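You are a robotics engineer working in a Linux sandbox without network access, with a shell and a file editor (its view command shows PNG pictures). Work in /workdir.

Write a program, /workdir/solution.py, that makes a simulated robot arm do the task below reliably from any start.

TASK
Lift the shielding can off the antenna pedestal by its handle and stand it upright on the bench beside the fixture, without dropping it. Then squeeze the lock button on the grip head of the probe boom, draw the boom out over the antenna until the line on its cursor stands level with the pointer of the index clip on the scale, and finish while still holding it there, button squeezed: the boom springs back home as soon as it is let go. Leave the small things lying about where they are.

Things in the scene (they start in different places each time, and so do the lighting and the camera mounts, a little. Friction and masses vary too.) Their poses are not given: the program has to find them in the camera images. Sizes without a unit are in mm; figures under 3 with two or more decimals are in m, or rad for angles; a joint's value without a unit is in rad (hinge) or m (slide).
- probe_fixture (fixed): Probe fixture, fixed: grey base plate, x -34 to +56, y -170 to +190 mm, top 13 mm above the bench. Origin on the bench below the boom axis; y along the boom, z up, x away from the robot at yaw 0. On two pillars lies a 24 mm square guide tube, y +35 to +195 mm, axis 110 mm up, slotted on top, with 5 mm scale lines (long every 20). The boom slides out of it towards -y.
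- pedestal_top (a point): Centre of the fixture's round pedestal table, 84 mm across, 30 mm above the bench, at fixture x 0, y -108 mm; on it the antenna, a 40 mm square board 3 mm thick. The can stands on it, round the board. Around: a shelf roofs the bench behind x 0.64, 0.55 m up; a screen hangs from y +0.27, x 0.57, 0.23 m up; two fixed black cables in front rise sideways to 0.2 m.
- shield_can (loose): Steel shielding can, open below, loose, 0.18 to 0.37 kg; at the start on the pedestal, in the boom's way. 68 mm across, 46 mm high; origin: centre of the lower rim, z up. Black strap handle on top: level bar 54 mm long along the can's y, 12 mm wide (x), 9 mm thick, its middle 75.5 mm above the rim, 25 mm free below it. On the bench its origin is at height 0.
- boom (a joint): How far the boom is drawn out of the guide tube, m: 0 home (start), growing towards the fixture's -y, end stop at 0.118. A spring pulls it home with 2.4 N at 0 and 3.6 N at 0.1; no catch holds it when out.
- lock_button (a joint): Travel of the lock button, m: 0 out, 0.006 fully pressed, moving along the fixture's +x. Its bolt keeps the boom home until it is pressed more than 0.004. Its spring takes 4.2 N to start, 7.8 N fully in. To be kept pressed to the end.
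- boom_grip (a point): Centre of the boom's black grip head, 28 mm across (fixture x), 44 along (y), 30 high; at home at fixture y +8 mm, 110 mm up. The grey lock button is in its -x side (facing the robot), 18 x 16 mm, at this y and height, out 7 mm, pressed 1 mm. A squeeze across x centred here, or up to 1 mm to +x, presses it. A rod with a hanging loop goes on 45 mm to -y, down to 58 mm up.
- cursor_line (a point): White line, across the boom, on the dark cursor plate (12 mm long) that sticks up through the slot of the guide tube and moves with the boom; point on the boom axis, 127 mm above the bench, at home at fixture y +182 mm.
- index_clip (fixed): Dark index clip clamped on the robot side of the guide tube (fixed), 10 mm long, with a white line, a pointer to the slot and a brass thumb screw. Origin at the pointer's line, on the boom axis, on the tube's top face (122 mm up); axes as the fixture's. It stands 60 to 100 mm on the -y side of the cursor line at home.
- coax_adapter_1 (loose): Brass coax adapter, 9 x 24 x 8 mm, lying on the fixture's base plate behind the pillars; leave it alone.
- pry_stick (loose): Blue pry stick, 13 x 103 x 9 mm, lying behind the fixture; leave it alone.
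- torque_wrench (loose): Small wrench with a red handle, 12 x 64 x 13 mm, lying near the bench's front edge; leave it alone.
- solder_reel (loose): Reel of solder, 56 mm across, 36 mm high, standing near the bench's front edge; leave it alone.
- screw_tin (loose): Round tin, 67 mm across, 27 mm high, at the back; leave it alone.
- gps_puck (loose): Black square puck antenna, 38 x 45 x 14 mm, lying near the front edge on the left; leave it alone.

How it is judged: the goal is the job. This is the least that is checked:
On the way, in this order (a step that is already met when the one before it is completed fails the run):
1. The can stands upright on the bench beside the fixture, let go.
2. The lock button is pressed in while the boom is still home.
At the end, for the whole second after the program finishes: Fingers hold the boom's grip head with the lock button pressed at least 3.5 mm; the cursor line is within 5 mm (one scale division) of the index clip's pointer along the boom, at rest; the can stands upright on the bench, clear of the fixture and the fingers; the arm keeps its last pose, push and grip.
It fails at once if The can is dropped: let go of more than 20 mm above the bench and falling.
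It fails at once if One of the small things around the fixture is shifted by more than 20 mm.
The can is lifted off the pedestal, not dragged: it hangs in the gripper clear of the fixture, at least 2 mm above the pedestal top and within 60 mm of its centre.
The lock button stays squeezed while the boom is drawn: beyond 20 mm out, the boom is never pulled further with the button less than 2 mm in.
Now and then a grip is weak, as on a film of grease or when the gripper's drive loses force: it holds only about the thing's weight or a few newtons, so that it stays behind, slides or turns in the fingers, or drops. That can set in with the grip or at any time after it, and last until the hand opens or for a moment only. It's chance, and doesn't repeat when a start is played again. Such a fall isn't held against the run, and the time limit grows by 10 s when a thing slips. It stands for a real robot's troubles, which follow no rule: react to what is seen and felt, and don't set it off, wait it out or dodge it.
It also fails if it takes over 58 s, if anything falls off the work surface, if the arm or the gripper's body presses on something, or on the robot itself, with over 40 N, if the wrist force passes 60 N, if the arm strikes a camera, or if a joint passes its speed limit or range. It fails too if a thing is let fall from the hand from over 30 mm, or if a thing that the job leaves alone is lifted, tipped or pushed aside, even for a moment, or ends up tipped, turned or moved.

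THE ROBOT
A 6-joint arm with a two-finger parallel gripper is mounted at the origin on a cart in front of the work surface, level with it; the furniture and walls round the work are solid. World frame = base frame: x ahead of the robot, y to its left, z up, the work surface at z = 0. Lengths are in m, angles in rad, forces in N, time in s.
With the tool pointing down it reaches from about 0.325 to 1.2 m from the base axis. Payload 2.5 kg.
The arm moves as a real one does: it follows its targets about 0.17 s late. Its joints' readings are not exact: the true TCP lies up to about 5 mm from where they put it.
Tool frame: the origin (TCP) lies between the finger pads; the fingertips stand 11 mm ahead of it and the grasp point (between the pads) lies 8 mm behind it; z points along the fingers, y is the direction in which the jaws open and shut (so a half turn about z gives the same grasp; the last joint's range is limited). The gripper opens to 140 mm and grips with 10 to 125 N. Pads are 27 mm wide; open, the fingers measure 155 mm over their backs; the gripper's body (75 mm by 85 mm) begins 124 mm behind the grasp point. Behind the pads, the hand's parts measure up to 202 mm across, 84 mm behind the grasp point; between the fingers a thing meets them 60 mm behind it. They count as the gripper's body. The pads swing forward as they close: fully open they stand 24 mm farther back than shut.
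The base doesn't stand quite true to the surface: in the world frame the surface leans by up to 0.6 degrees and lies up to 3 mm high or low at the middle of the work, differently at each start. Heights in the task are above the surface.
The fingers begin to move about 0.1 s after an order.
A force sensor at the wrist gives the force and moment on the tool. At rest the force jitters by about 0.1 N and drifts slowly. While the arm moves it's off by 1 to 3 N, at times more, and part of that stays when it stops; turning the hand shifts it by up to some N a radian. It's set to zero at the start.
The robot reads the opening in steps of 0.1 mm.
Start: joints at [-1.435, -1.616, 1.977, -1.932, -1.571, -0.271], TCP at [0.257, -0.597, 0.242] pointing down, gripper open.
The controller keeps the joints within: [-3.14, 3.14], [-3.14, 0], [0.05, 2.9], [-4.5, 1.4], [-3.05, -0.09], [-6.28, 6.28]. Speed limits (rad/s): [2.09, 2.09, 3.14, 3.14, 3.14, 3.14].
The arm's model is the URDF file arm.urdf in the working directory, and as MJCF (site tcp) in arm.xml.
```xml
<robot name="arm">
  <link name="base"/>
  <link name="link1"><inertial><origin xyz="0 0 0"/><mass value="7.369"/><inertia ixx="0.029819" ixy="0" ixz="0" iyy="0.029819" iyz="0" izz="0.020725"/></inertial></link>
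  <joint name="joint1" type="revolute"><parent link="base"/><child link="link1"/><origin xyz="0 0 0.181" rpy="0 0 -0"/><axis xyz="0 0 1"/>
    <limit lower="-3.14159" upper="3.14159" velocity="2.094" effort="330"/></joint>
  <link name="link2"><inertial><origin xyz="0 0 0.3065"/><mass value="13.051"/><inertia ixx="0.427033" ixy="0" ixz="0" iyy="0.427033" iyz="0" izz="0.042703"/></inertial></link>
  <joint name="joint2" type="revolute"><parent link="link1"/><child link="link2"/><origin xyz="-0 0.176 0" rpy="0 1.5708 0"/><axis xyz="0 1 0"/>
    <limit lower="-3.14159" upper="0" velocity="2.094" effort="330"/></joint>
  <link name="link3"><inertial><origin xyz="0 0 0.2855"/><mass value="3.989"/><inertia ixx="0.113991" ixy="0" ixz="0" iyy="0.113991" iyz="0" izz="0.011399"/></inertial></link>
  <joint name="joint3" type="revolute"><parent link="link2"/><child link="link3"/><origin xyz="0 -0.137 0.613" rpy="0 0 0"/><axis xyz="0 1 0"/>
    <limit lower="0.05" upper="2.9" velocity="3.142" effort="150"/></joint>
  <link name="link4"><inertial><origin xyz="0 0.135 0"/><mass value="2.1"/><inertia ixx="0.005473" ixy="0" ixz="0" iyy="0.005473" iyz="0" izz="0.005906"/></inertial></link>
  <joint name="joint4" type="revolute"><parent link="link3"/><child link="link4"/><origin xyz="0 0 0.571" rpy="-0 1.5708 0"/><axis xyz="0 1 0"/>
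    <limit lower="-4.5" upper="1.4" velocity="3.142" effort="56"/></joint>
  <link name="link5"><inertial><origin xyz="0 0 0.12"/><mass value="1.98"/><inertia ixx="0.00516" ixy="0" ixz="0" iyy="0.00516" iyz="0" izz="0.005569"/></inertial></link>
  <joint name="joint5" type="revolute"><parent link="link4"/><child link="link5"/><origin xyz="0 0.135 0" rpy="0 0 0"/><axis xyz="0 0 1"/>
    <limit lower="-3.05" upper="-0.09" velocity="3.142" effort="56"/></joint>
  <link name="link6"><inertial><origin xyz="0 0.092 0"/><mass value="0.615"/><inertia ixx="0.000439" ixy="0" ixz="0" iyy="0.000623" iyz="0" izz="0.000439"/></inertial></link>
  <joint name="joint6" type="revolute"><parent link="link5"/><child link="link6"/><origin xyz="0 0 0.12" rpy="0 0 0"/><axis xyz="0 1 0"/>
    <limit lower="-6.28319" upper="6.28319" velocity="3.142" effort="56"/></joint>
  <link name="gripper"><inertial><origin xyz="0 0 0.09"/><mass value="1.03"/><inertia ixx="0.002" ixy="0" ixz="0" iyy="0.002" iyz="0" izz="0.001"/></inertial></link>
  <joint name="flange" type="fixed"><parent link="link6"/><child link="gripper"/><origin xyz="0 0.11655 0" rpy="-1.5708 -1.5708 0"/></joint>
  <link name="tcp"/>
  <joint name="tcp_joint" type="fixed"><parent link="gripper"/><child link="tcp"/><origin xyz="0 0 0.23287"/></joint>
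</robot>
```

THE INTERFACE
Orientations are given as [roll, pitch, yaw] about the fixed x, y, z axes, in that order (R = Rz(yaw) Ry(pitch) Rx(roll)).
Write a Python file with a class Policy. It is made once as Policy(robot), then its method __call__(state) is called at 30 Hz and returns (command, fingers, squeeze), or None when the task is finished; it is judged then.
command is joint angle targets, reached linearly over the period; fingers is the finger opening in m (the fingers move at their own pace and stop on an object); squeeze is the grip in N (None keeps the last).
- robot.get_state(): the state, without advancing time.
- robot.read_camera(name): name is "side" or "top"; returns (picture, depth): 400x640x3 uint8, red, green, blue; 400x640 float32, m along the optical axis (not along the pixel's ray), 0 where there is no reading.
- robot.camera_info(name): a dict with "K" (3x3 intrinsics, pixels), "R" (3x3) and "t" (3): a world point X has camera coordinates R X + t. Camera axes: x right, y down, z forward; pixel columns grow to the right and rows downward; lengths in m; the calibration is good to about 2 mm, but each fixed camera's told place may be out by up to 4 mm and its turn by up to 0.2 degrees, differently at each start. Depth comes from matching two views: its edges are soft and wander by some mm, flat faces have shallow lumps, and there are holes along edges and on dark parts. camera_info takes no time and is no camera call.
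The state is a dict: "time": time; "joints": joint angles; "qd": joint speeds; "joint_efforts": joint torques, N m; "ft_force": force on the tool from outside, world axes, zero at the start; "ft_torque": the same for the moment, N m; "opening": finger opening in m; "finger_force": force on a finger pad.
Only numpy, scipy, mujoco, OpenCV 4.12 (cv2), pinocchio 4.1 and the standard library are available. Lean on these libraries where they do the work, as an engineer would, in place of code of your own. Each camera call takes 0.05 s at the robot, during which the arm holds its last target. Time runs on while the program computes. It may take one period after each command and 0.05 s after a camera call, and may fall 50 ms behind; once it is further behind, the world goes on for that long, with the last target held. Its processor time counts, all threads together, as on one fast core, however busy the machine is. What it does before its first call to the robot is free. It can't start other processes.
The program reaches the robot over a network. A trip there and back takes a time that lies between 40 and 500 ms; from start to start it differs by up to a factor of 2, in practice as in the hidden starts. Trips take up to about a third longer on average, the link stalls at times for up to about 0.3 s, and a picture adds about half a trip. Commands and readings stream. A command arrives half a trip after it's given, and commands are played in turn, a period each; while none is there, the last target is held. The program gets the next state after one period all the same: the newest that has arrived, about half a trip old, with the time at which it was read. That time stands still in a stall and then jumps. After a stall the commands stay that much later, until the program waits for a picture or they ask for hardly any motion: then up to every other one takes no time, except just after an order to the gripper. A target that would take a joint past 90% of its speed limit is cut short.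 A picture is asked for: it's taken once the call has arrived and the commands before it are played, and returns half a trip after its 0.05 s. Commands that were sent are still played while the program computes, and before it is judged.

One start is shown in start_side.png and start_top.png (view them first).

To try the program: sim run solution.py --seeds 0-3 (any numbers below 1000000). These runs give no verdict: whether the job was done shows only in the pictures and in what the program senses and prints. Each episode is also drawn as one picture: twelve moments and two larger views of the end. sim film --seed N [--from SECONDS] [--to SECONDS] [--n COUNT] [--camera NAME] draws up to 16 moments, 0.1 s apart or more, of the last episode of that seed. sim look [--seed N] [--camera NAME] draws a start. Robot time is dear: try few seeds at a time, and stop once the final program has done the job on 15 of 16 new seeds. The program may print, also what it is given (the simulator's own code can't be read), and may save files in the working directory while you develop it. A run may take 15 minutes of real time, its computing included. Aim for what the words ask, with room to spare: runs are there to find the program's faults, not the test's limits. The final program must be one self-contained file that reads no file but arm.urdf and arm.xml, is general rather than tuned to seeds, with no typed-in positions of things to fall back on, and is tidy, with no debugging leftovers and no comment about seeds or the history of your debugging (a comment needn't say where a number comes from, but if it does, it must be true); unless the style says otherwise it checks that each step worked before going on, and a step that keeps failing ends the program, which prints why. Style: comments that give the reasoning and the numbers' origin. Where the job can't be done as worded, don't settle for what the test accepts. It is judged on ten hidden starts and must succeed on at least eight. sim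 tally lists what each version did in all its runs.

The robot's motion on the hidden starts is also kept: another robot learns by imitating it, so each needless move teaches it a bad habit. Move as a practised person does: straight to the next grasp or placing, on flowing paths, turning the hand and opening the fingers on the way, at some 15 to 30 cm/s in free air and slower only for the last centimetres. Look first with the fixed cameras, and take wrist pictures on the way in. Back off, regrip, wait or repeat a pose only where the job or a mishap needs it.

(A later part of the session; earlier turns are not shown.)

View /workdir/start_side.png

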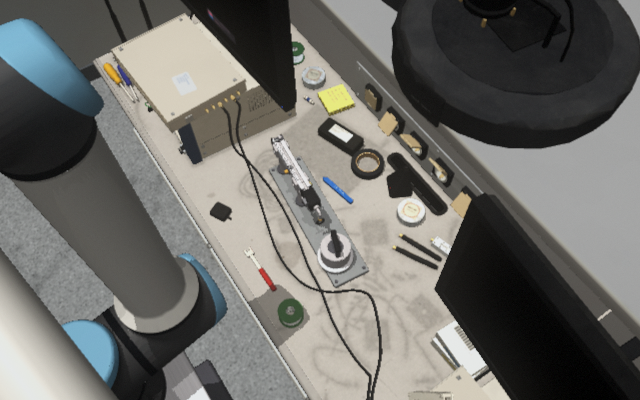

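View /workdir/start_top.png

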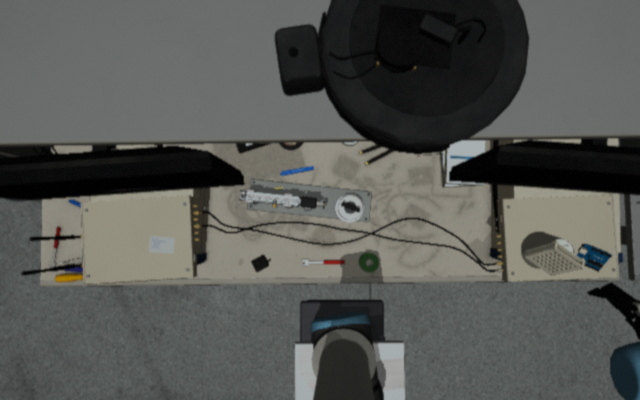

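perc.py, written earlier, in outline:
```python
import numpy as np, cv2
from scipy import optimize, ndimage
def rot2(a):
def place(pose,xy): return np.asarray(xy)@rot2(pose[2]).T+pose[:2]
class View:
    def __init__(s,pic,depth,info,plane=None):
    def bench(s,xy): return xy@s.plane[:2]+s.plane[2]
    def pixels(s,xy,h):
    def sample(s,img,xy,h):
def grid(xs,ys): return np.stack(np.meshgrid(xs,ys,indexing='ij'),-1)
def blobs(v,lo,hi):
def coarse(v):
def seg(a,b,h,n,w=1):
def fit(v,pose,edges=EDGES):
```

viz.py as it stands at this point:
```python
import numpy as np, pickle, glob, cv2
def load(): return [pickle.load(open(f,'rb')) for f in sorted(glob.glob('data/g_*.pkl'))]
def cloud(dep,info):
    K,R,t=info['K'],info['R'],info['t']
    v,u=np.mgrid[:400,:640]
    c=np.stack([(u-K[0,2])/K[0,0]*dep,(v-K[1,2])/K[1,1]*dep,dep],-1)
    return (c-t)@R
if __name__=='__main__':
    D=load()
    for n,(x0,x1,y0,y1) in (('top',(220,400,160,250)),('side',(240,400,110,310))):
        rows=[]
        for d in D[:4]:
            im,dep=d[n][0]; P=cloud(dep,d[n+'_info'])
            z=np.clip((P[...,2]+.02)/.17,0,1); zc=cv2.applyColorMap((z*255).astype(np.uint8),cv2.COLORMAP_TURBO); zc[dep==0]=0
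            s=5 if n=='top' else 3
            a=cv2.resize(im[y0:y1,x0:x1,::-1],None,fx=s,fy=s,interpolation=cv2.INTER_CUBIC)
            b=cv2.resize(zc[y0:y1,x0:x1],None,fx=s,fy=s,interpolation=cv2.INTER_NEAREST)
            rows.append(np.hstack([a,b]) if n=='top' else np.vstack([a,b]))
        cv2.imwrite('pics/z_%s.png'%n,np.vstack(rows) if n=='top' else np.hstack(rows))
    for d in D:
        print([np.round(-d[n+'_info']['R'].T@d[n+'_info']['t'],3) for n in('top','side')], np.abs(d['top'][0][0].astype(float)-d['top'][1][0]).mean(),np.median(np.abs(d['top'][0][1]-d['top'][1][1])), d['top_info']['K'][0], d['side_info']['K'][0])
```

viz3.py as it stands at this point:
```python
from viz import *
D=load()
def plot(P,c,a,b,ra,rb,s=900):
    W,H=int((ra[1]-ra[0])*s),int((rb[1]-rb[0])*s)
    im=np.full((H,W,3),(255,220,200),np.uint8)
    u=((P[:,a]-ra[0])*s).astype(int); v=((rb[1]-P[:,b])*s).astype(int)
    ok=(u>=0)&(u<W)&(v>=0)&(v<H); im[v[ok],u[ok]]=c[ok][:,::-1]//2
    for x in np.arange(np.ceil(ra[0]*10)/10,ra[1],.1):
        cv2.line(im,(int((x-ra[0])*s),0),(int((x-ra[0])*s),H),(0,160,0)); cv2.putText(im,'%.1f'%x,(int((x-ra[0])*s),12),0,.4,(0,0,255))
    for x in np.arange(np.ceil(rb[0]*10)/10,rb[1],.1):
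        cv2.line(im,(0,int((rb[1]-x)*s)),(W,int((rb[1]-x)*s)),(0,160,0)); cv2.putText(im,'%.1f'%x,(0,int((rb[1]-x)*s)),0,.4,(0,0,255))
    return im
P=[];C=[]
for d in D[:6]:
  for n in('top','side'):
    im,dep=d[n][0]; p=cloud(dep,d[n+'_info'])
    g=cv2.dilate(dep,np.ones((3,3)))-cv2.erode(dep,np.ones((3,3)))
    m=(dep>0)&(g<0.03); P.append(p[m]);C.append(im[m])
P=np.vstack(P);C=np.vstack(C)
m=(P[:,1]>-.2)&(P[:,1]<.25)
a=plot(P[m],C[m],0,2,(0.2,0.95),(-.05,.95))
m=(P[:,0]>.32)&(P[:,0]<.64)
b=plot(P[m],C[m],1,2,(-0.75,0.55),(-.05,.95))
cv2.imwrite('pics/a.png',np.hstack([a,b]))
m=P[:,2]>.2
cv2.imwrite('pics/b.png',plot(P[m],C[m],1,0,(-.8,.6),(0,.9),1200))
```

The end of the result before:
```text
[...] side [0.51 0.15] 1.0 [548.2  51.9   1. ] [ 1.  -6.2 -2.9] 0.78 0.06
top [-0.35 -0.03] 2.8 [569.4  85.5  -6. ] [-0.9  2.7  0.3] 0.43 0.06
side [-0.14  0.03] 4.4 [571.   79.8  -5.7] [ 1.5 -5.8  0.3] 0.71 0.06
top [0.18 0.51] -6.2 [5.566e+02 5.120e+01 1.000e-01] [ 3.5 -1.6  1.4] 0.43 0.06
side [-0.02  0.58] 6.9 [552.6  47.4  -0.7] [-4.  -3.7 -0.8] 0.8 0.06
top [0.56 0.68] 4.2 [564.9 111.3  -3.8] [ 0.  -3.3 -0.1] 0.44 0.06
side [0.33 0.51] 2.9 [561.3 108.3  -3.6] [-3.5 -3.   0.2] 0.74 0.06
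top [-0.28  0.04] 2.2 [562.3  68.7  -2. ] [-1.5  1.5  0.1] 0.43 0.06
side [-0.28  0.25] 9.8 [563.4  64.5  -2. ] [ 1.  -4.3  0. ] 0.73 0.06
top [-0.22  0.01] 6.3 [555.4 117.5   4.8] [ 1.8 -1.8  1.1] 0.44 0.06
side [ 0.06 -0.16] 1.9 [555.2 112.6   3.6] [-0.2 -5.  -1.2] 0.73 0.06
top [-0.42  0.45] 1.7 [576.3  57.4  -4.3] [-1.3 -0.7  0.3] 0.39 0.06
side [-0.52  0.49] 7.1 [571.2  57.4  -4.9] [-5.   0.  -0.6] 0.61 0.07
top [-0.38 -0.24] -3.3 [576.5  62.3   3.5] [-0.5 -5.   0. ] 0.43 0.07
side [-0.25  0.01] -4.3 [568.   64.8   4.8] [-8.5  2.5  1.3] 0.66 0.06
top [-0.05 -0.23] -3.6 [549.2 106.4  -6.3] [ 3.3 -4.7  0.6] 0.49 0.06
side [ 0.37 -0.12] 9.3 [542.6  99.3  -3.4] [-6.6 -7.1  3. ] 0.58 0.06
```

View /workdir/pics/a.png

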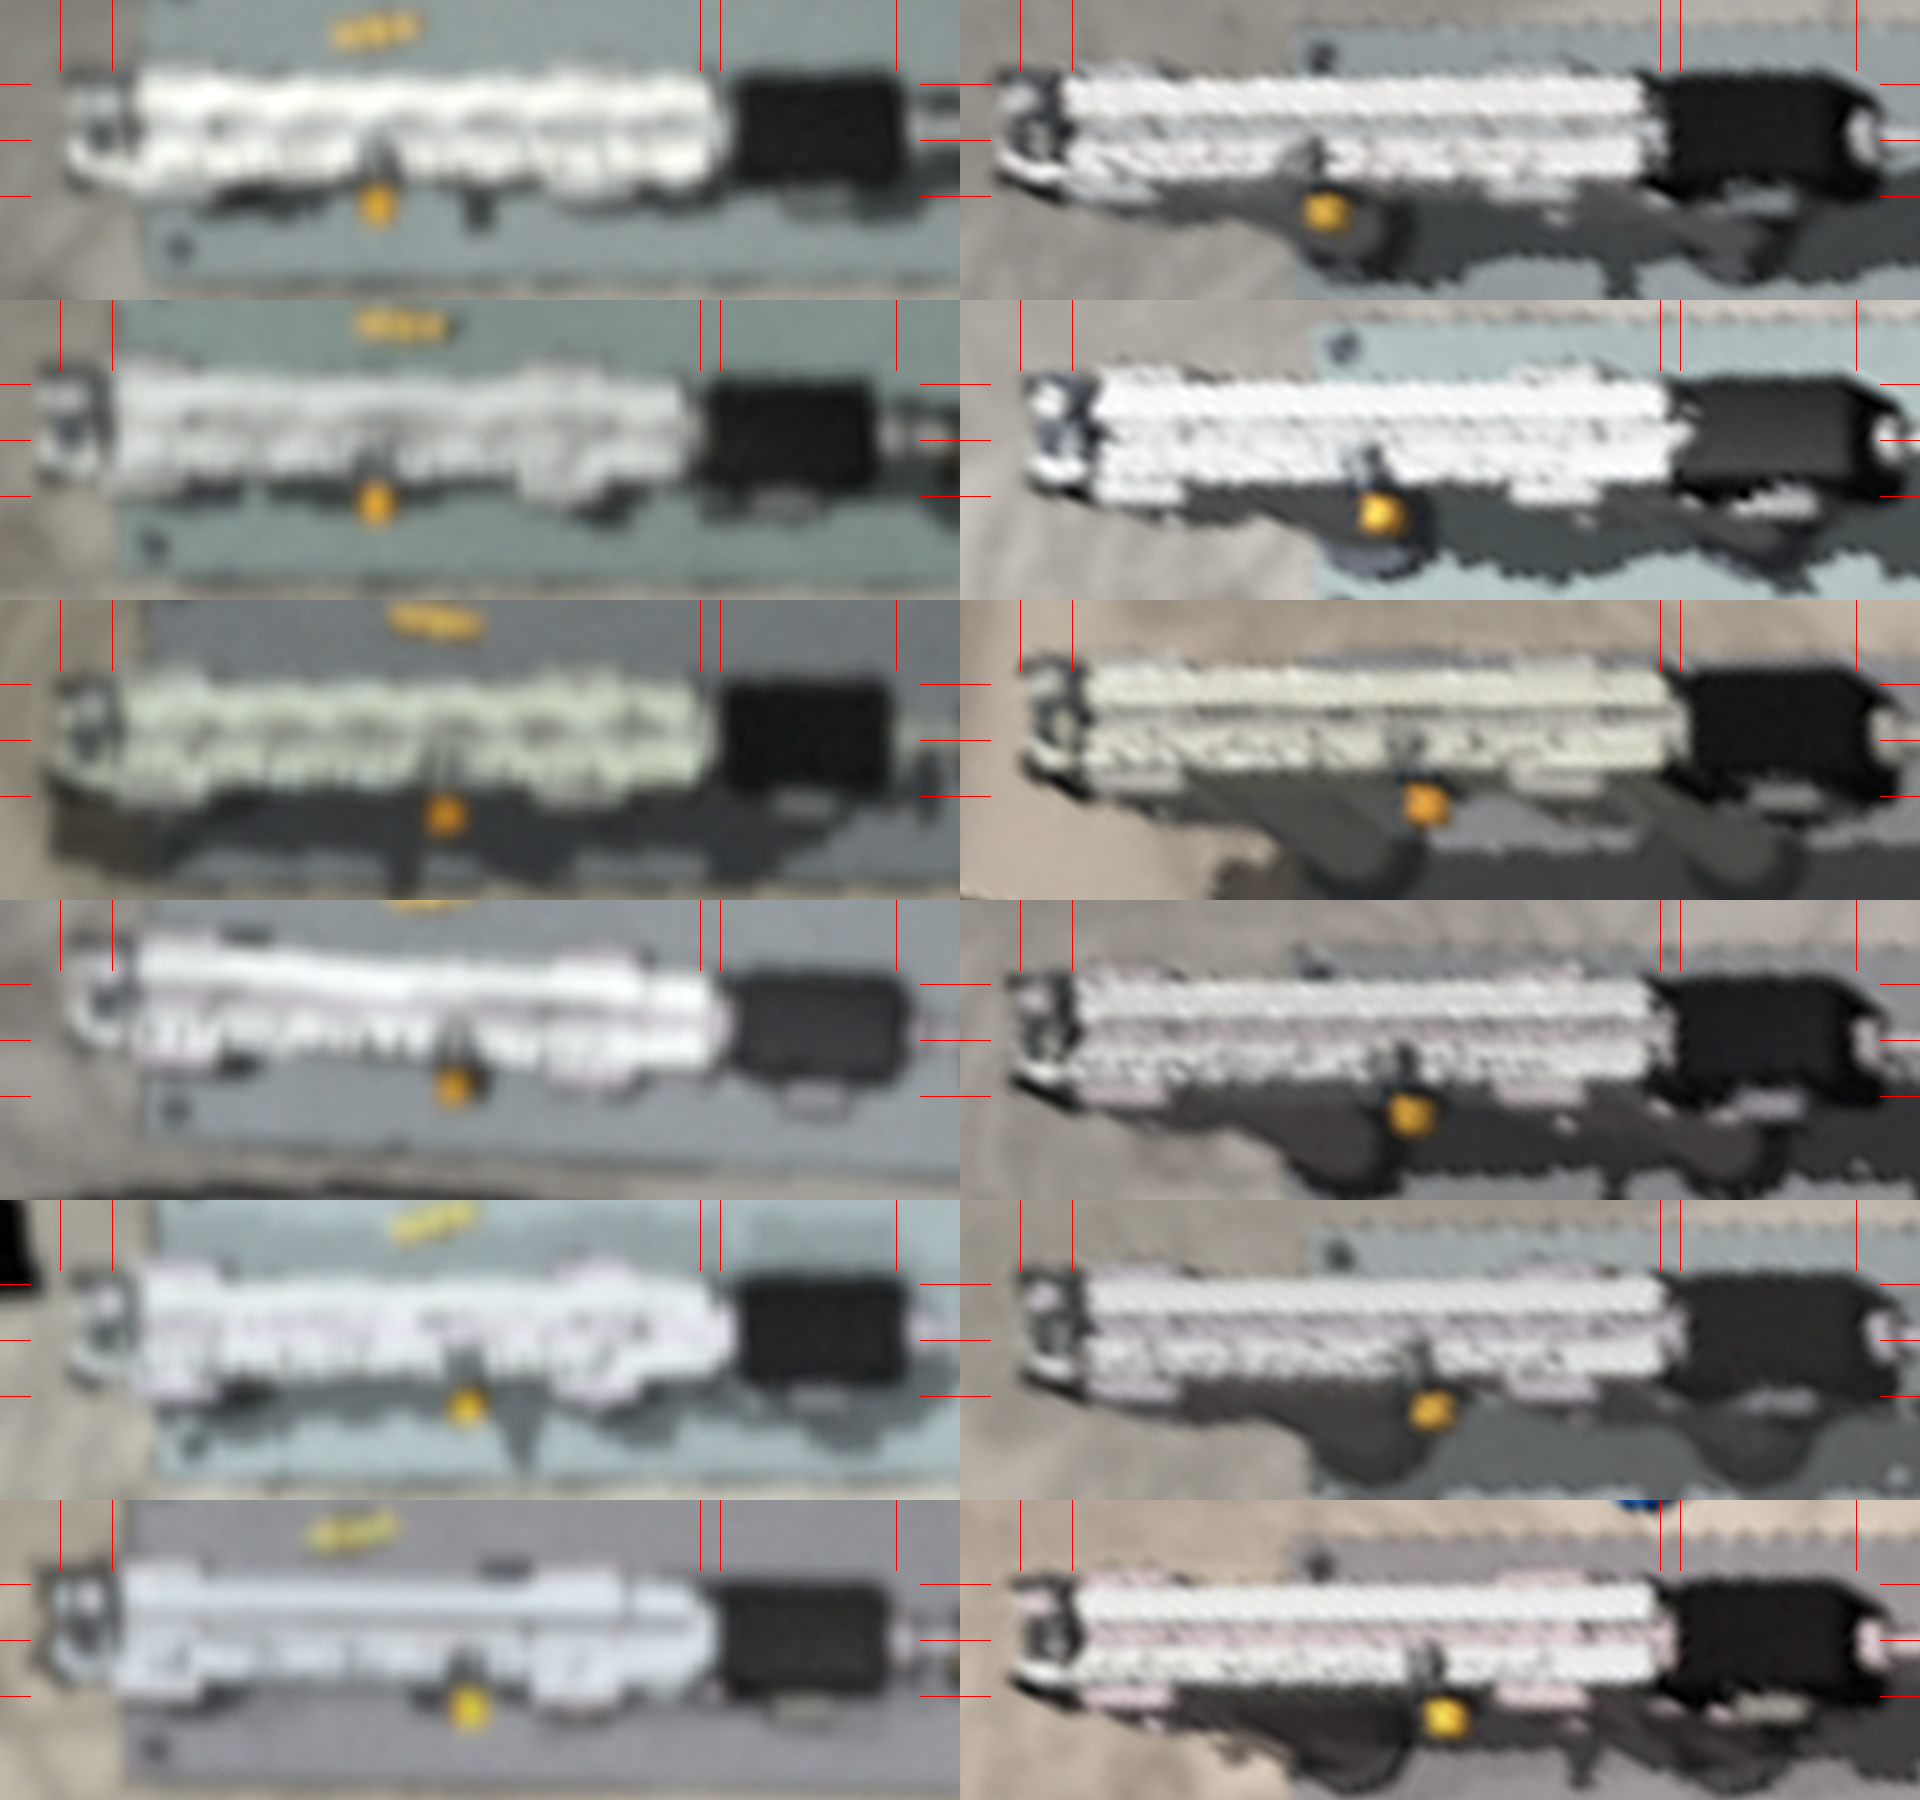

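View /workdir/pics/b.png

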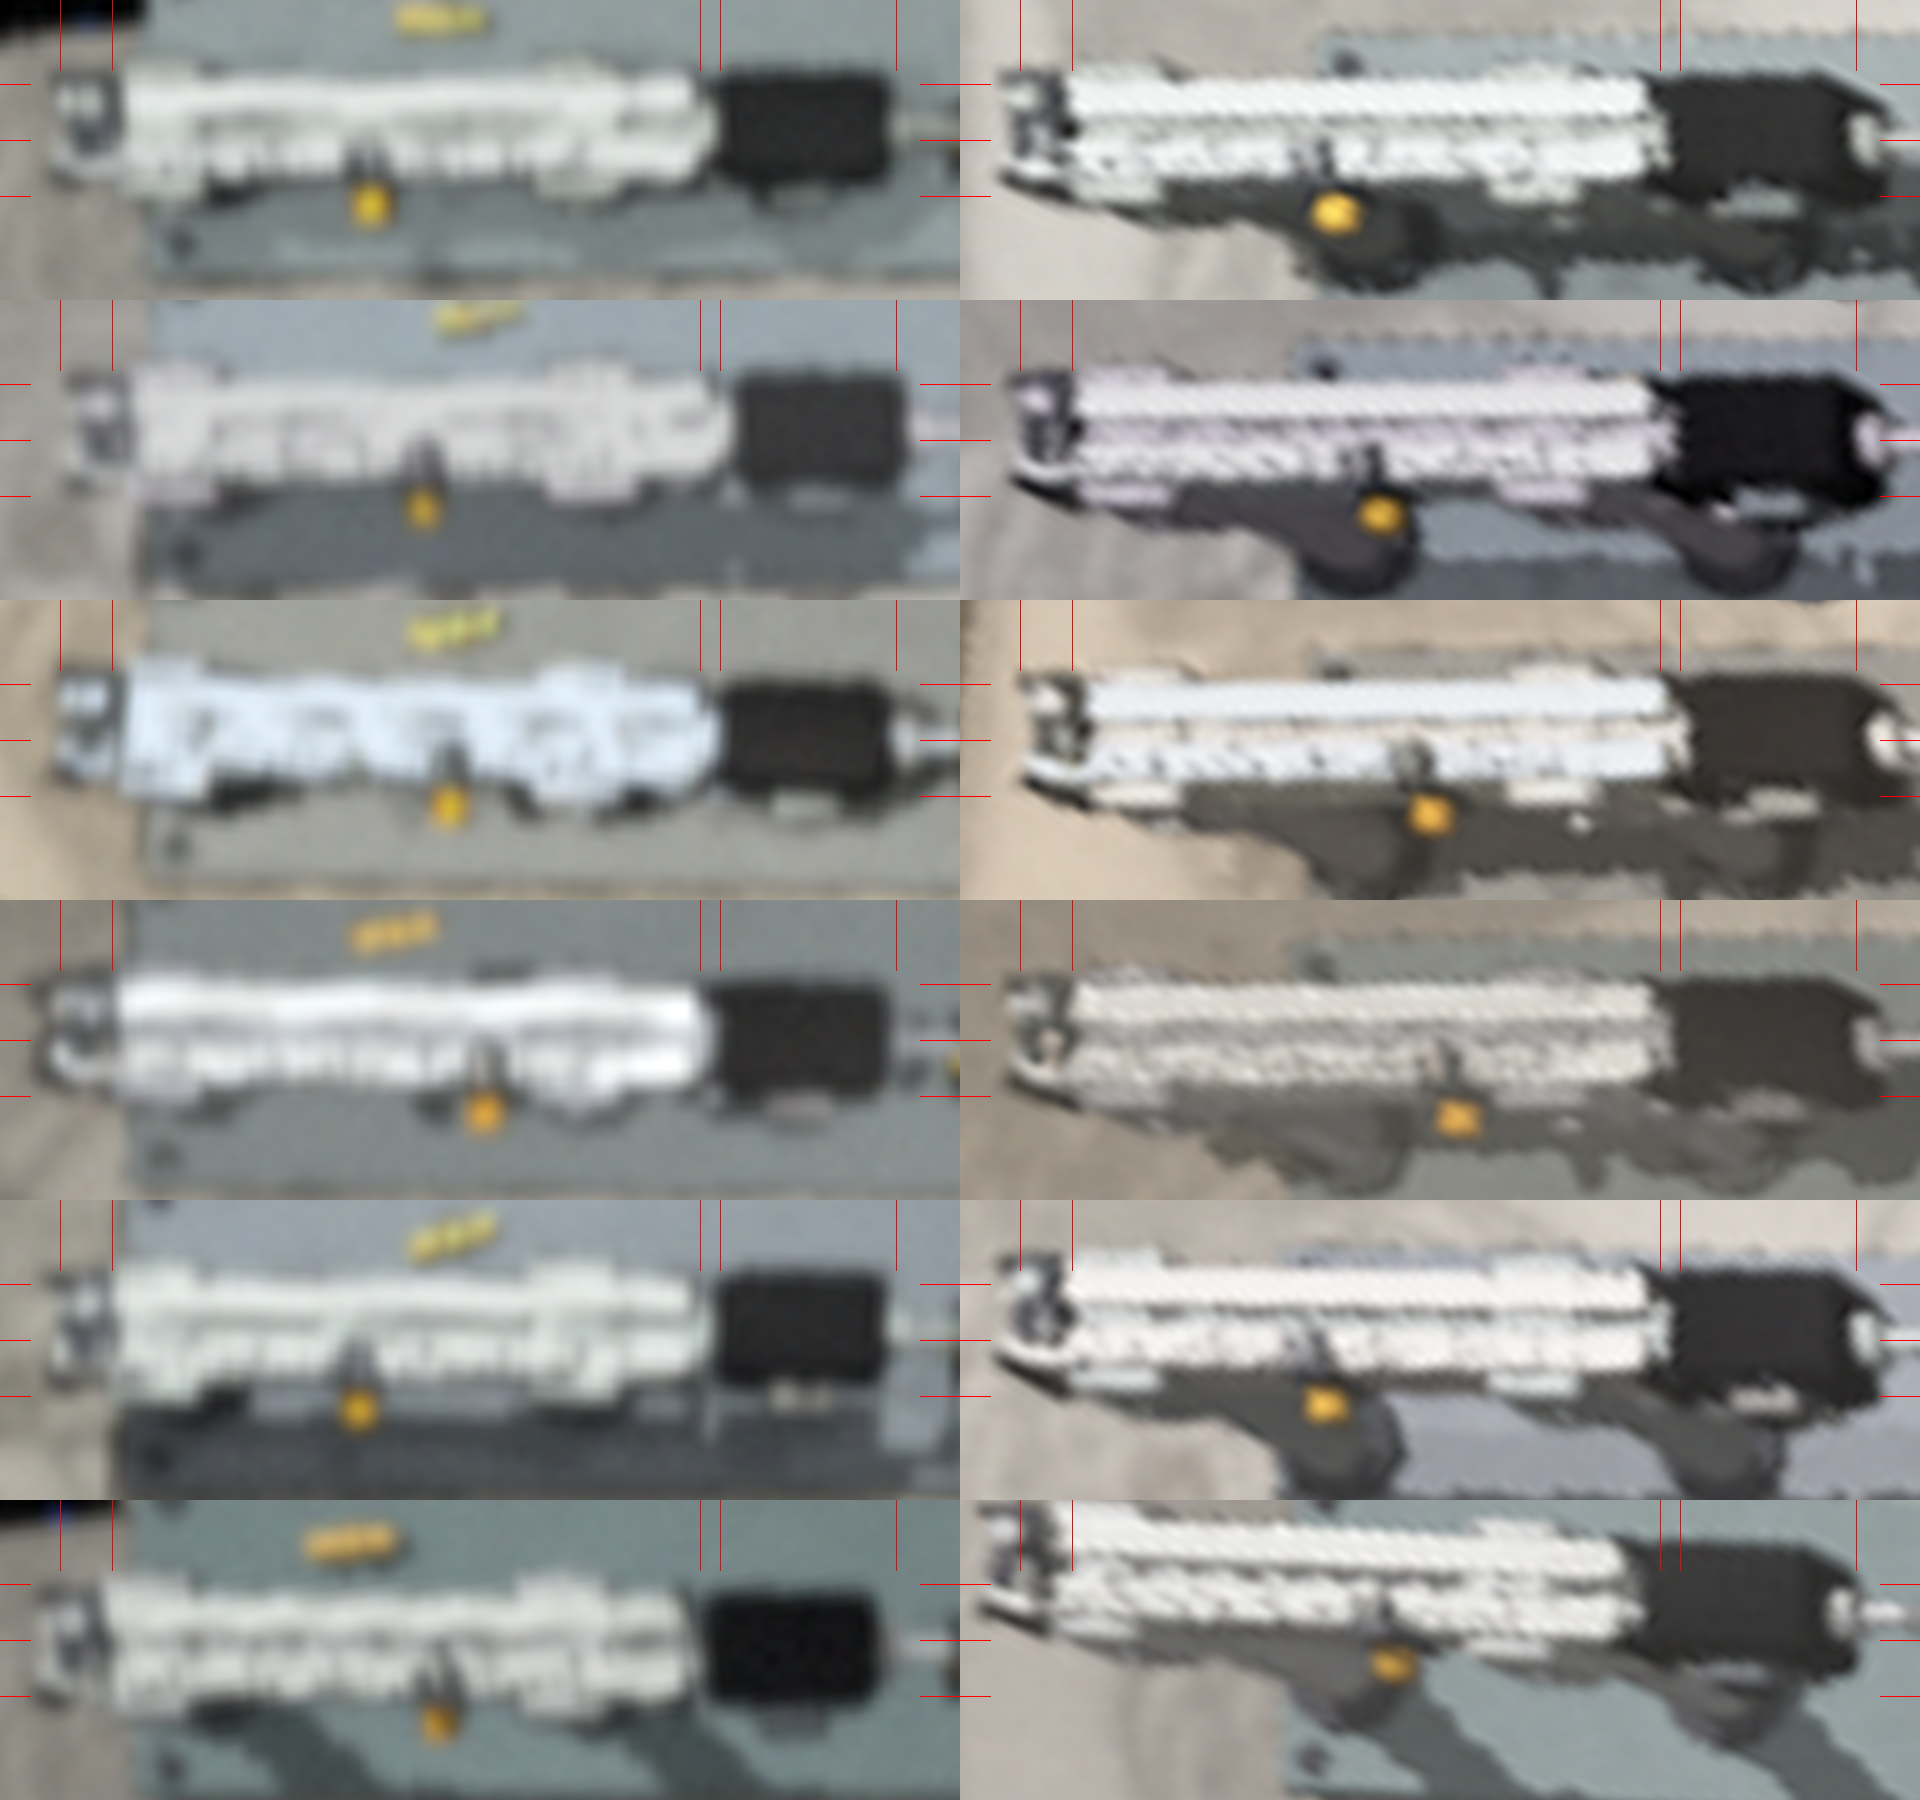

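```bash
cd /workdir; cat > perc2.py <<'E'
from perc import *
def edge(a,b,n,h_far,h_near,sign):
    """points (x,y,nx,ny,hfar,hnear,sign); outward normal is right of a->b"""
    a,b=np.array(a,float),np.array(b,float); d=(b-a)/np.linalg.norm(b-a)
    return np.c_[np.linspace(a,b,n)*MM,np.tile([d[1],-d[0],h_far*MM,h_near*MM,sign],(n,1))]
BOOM=np.vstack([edge((12,78),(12,155),26,122,122,1),edge((-12,155),(-12,78),26,122,122,1),
  edge((12,37),(12,47),4,122,122,1),edge((-12,47),(-12,37),4,122,122,1),
  edge((14,-11),(14,27),13,125,95,-1),edge((-14,27),(-14,-11),13,125,95,-1),
  edge((11,30),(-11,30),12,125,125,-1),edge((-12,-14),(12,-14),12,125,95,-1)])
def canmodel(base):
    a=np.linspace(0,2*np.pi,36,endpoint=False)
    ring=np.c_[.034*np.cos(a),.034*np.sin(a),np.cos(a),np.sin(a),np.tile([.046,.046,0],(36,1))]
    m=np.vstack([edge((6,-25),(6,25),18,80,71,-1),edge((-6,25),(-6,-25),18,80,71,-1),edge((4,27),(-4,27),5,80,46,-1),edge((-4,-27),(4,-27),5,80,46,-1),ring])
    m[:,4:6]+=base
    return m
def fit2(v,pose,M,levels,arm):
    eye=-v.R.T@v.t
    near=((M[:,2:4]@rot2(pose[2]).T)*(eye[:2]-place(pose,M[:,:2]))).sum(1)>0
    H=np.where(near,M[:,5],M[:,4])
    def score(poses):
        c,s=np.cos(poses[:,2:]),np.sin(poses[:,2:])
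        f=lambda Q: v.sample(v.grey,np.stack([c*Q[:,0]-s*Q[:,1]+poses[:,:1],s*Q[:,0]+c*Q[:,1]+poses[:,1:2]],-1),H)
        g=f(M[:,:2]-M[:,2:4]*.002)-f(M[:,:2]+M[:,2:4]*.002)
        return np.where(M[:,6]==0,abs(g),g*M[:,6]).mean(1)
    for st,n,na in levels:
        r=np.arange(-n,n+1)*st
        g=np.stack(np.meshgrid(r,r,np.arange(-na,na+1)*st/arm),-1).reshape(-1,3)
        sc=score(pose+g); pose=pose+g[sc.argmax()]
    return pose,sc.max()
def screw(v,p):
    xs,ys=np.arange(-30,-10,.5)*MM,np.arange(72,132,.5)*MM
    G=grid(xs,ys); c=v.sample(v.rgb,place(p,G),.115)
    b=(c[...,0]+c[...,1])/2-c[...,2]; b=cv2.GaussianBlur(b,(0,0),2); b-=np.median(b)
    lab,_=ndimage.label(b>.5*b.max()); m=lab==lab.flat[b.argmax()]
    return np.average(G[m],0,b[m]-.5*b.max()),b.max()
if __name__=='__main__':
    from viz import load
    import time
    np.set_printoptions(suppress=True,linewidth=200)
    rows=[];cans=[];R=[]
    for d in load():
        row=[];r=[]
        for n in('top','side'):
            t=time.time()
            v=View(*d[n][0],d[n+'_info'])
            if n=='top': p0,c=coarse(v); c0=np.r_[c,p0[2]]
            else: p0=p; c0=cp
            p,sc=fit2(v,p0,BOOM,((.002,6,4),(.0007,3,3),(.00025,3,3)),.15)
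            cp,cs=fit2(v,c0,canmodel(.03),((.002,6,8 if n=='top' else 1),(.0007,3,3),(.00025,3,3)),.025)
            s,b=screw(v,p)
            print(n,np.round(p*[1e3,1e3,57.3],1),np.round((p-p0)*[1e3,1e3,57.3],1),round(sc),'can',np.round((cp[:2]-p[:2])@rot2(p[2])*1e3,1),round((cp[2]-p[2])*57.3,1),round(cs),'screw',np.round(s*1e3,1),round(b),round(time.time()-t,2))
            r.append(np.r_[p*[1e3,1e3,57.3],s*1e3,cp*[1e3,1e3,57.3]])
            G=grid(np.arange(35,-40,-.25)*MM,np.arange(210,-30,-.25)*MM)
            im=np.clip(v.sample(v.rgb,place(p,G),.122)*(1.3 if n=='top' else 1),0,255).astype(np.uint8)[...,::-1].copy()
            for y in (182,35,30,-14,195,s[1]*1e3): cv2.line(im,(int((210-y)*4),0),(int((210-y)*4),70),(0,0,255))
            for x in (-14,0,14): cv2.line(im,(920,(35-x)*4),(960,(35-x)*4),(0,0,255)); cv2.line(im,(0,(35-x)*4),(30,(35-x)*4),(0,0,255))
            row.append(im)
            G=grid(np.arange(50,-50,-1/3)*MM,np.arange(50,-50,-1/3)*MM)
            im=np.clip(v.sample(v.rgb,place(cp,G),.11)*(1.3 if n=='top' else 1),0,255).astype(np.uint8)[...,::-1].copy()
            cv2.rectangle(im,(150-81,150-18),(150+81,150+18),(0,0,255)); cans.append(im)
        rows.append(np.hstack(row)); R.append(r[1]-r[0])
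    print(np.mean(R,0).round(2),np.std(R,0).round(2))
    cv2.imwrite('pics/a.png',np.vstack(rows[:6]));cv2.imwrite('pics/b.png',np.vstack([np.hstack(cans[i:i+6]) for i in range(0,24,6)]))
E
python perc2.py
```

View /workdir/pics/b.png

```text
top [569.6  62.4  -6.9] [0.5 0.5 0.2] 50 can [  -1.  -106.5] 11.7 36 screw [-18.6 118.3] 92 0.18
side [564.9  67.6  -6.6] [-4.7  5.2  0.2] 77 can [  -0.5 -111.6] 11.5 69 screw [-19.1 115.5] 119 0.08
top [559.5  65.5  -5.7] [0.7 0.  0.4] 41 can [  -0.2 -108.9] 2.6 31 screw [-19.  111.4] 96 0.12
side [557.7  69.7  -5.4] [-1.8  4.3  0.2] 82 can [  -0.4 -110.1] 5.0 78 screw [-18.7 108.7] 139 0.08
top [560.7 121.3   6.2] [ 0.5 -3.3  0. ] 43 can [  -0.7 -107.9] 9.7 28 screw [-19.6  98.5] 81 0.12
side [564.9 112.2   5.7] [ 4.2 -9.1 -0.5] 65 can [   1.  -106.9] 9.7 62 screw [-18.7 100.3] 120 0.08
top [550.2  56.5   0.9] [ 1.5 -0.7 -1.8] 46 can [   0.4 -106.3] -1.6 33 screw [-19.7  98. ] 82 0.13
side [550.   52.7   0.8] [-0.2 -3.7 -0.1] 60 can [   1.1 -106.1] -1.5 62 screw [-18.7 100.6] 110 0.09
top [572.   82.1  -6. ] [ 1.8 -0.7  0.3] 48 can [   0.2 -107.9] 14.1 36 screw [-19.2  96.9] 95 0.14
side [574.   81.   -5.7] [ 2.  -1.1  0.3] 63 can [  -0.3 -110.3] 14.4 65 screw [-18.9  94.7] 113 0.09
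top [557.3  53.2  -1. ] [4.2 0.4 0.3] 44 can [   0.5 -108.4] -8.9 41 screw [-19.1  90.6] 103 0.11
side [554.   47.6  -0.7] [-3.3 -5.5  0.4] 76 can [  -0.2 -105.9] -7.1 81 screw [-18.8  92.3] 138 0.08
top [568.6 112.6  -3.9] [ 3.8 -2.  -0.1] 45 can [  -0.  -108.3] -4.9 32 screw [-19.5 116.3] 101 0.12
side [564.2 114.8  -3.8] [-4.5  2.3  0.1] 72 can [  -0. -111.] -5.0 64 screw [-19. 114.] 133 0.07
top [565.6  65.7  -1.7] [ 1.8 -1.5  0.4] 39 can [  -0.3 -108.2] -16.9 31 screw [-19.6 107.8] 72 0.12
side [565.6  69.7  -2.1] [ 0.   4.  -0.5] 69 can [   1.2 -110.5] -13.8 76 screw [-19.1 103.4] 123 0.07
top [556.6 118.6   4. ] [ 3.  -0.7  0.4] 47 can [  -0.1 -108. ] -9.5 41 screw [-18.9  97. ] 94 0.12
side [557.9 109.9   3.8] [ 1.3 -8.7 -0.3] 66 can [  -0.1 -106.6] -7.1 75 screw [-18.9  99.3] 116 0.09
top [577.3  60.1  -4.8] [-0.2  2.  -0.2] 47 can [  -0.1 -108.5] 9.9 37 screw [-19.2  86.1] 90 0.13
side [573.3  63.   -4.9] [-4.   3.  -0.1] 53 can [   0.1 -110.7] 13.2 53 screw [-19.5  83.6] 100 0.1
top [580.2  64.8   3.7] [ 3.3 -2.5  0.2] 45 can [  -0.8 -108.6] -0.2 34 screw [-20.3 118.5] 90 0.14
side [570.7  67.1   3.6] [-9.5  2.3 -0.2] 70 can [   1.4 -106.9] 1.6 76 screw [-19.5 120.2] 120 0.1
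top [548.1 111.1  -6.5] [2.2 0.  0.5] 42 can [   0.5 -108.5] -17.2 32 screw [-19.4  96.7] 69 0.14
side [553.9 111.5  -6.3] [5.8 0.5 0.2] 71 can [   0.2 -109.7] -13.9 61 screw [-19.9  92.5] 88 0.09
[-1.23 -0.57 -0.01  0.27 -0.91 -0.99 -1.43  1.51] [4.1  4.84 0.29 0.48 2.56 3.88 3.62 1.37]
```

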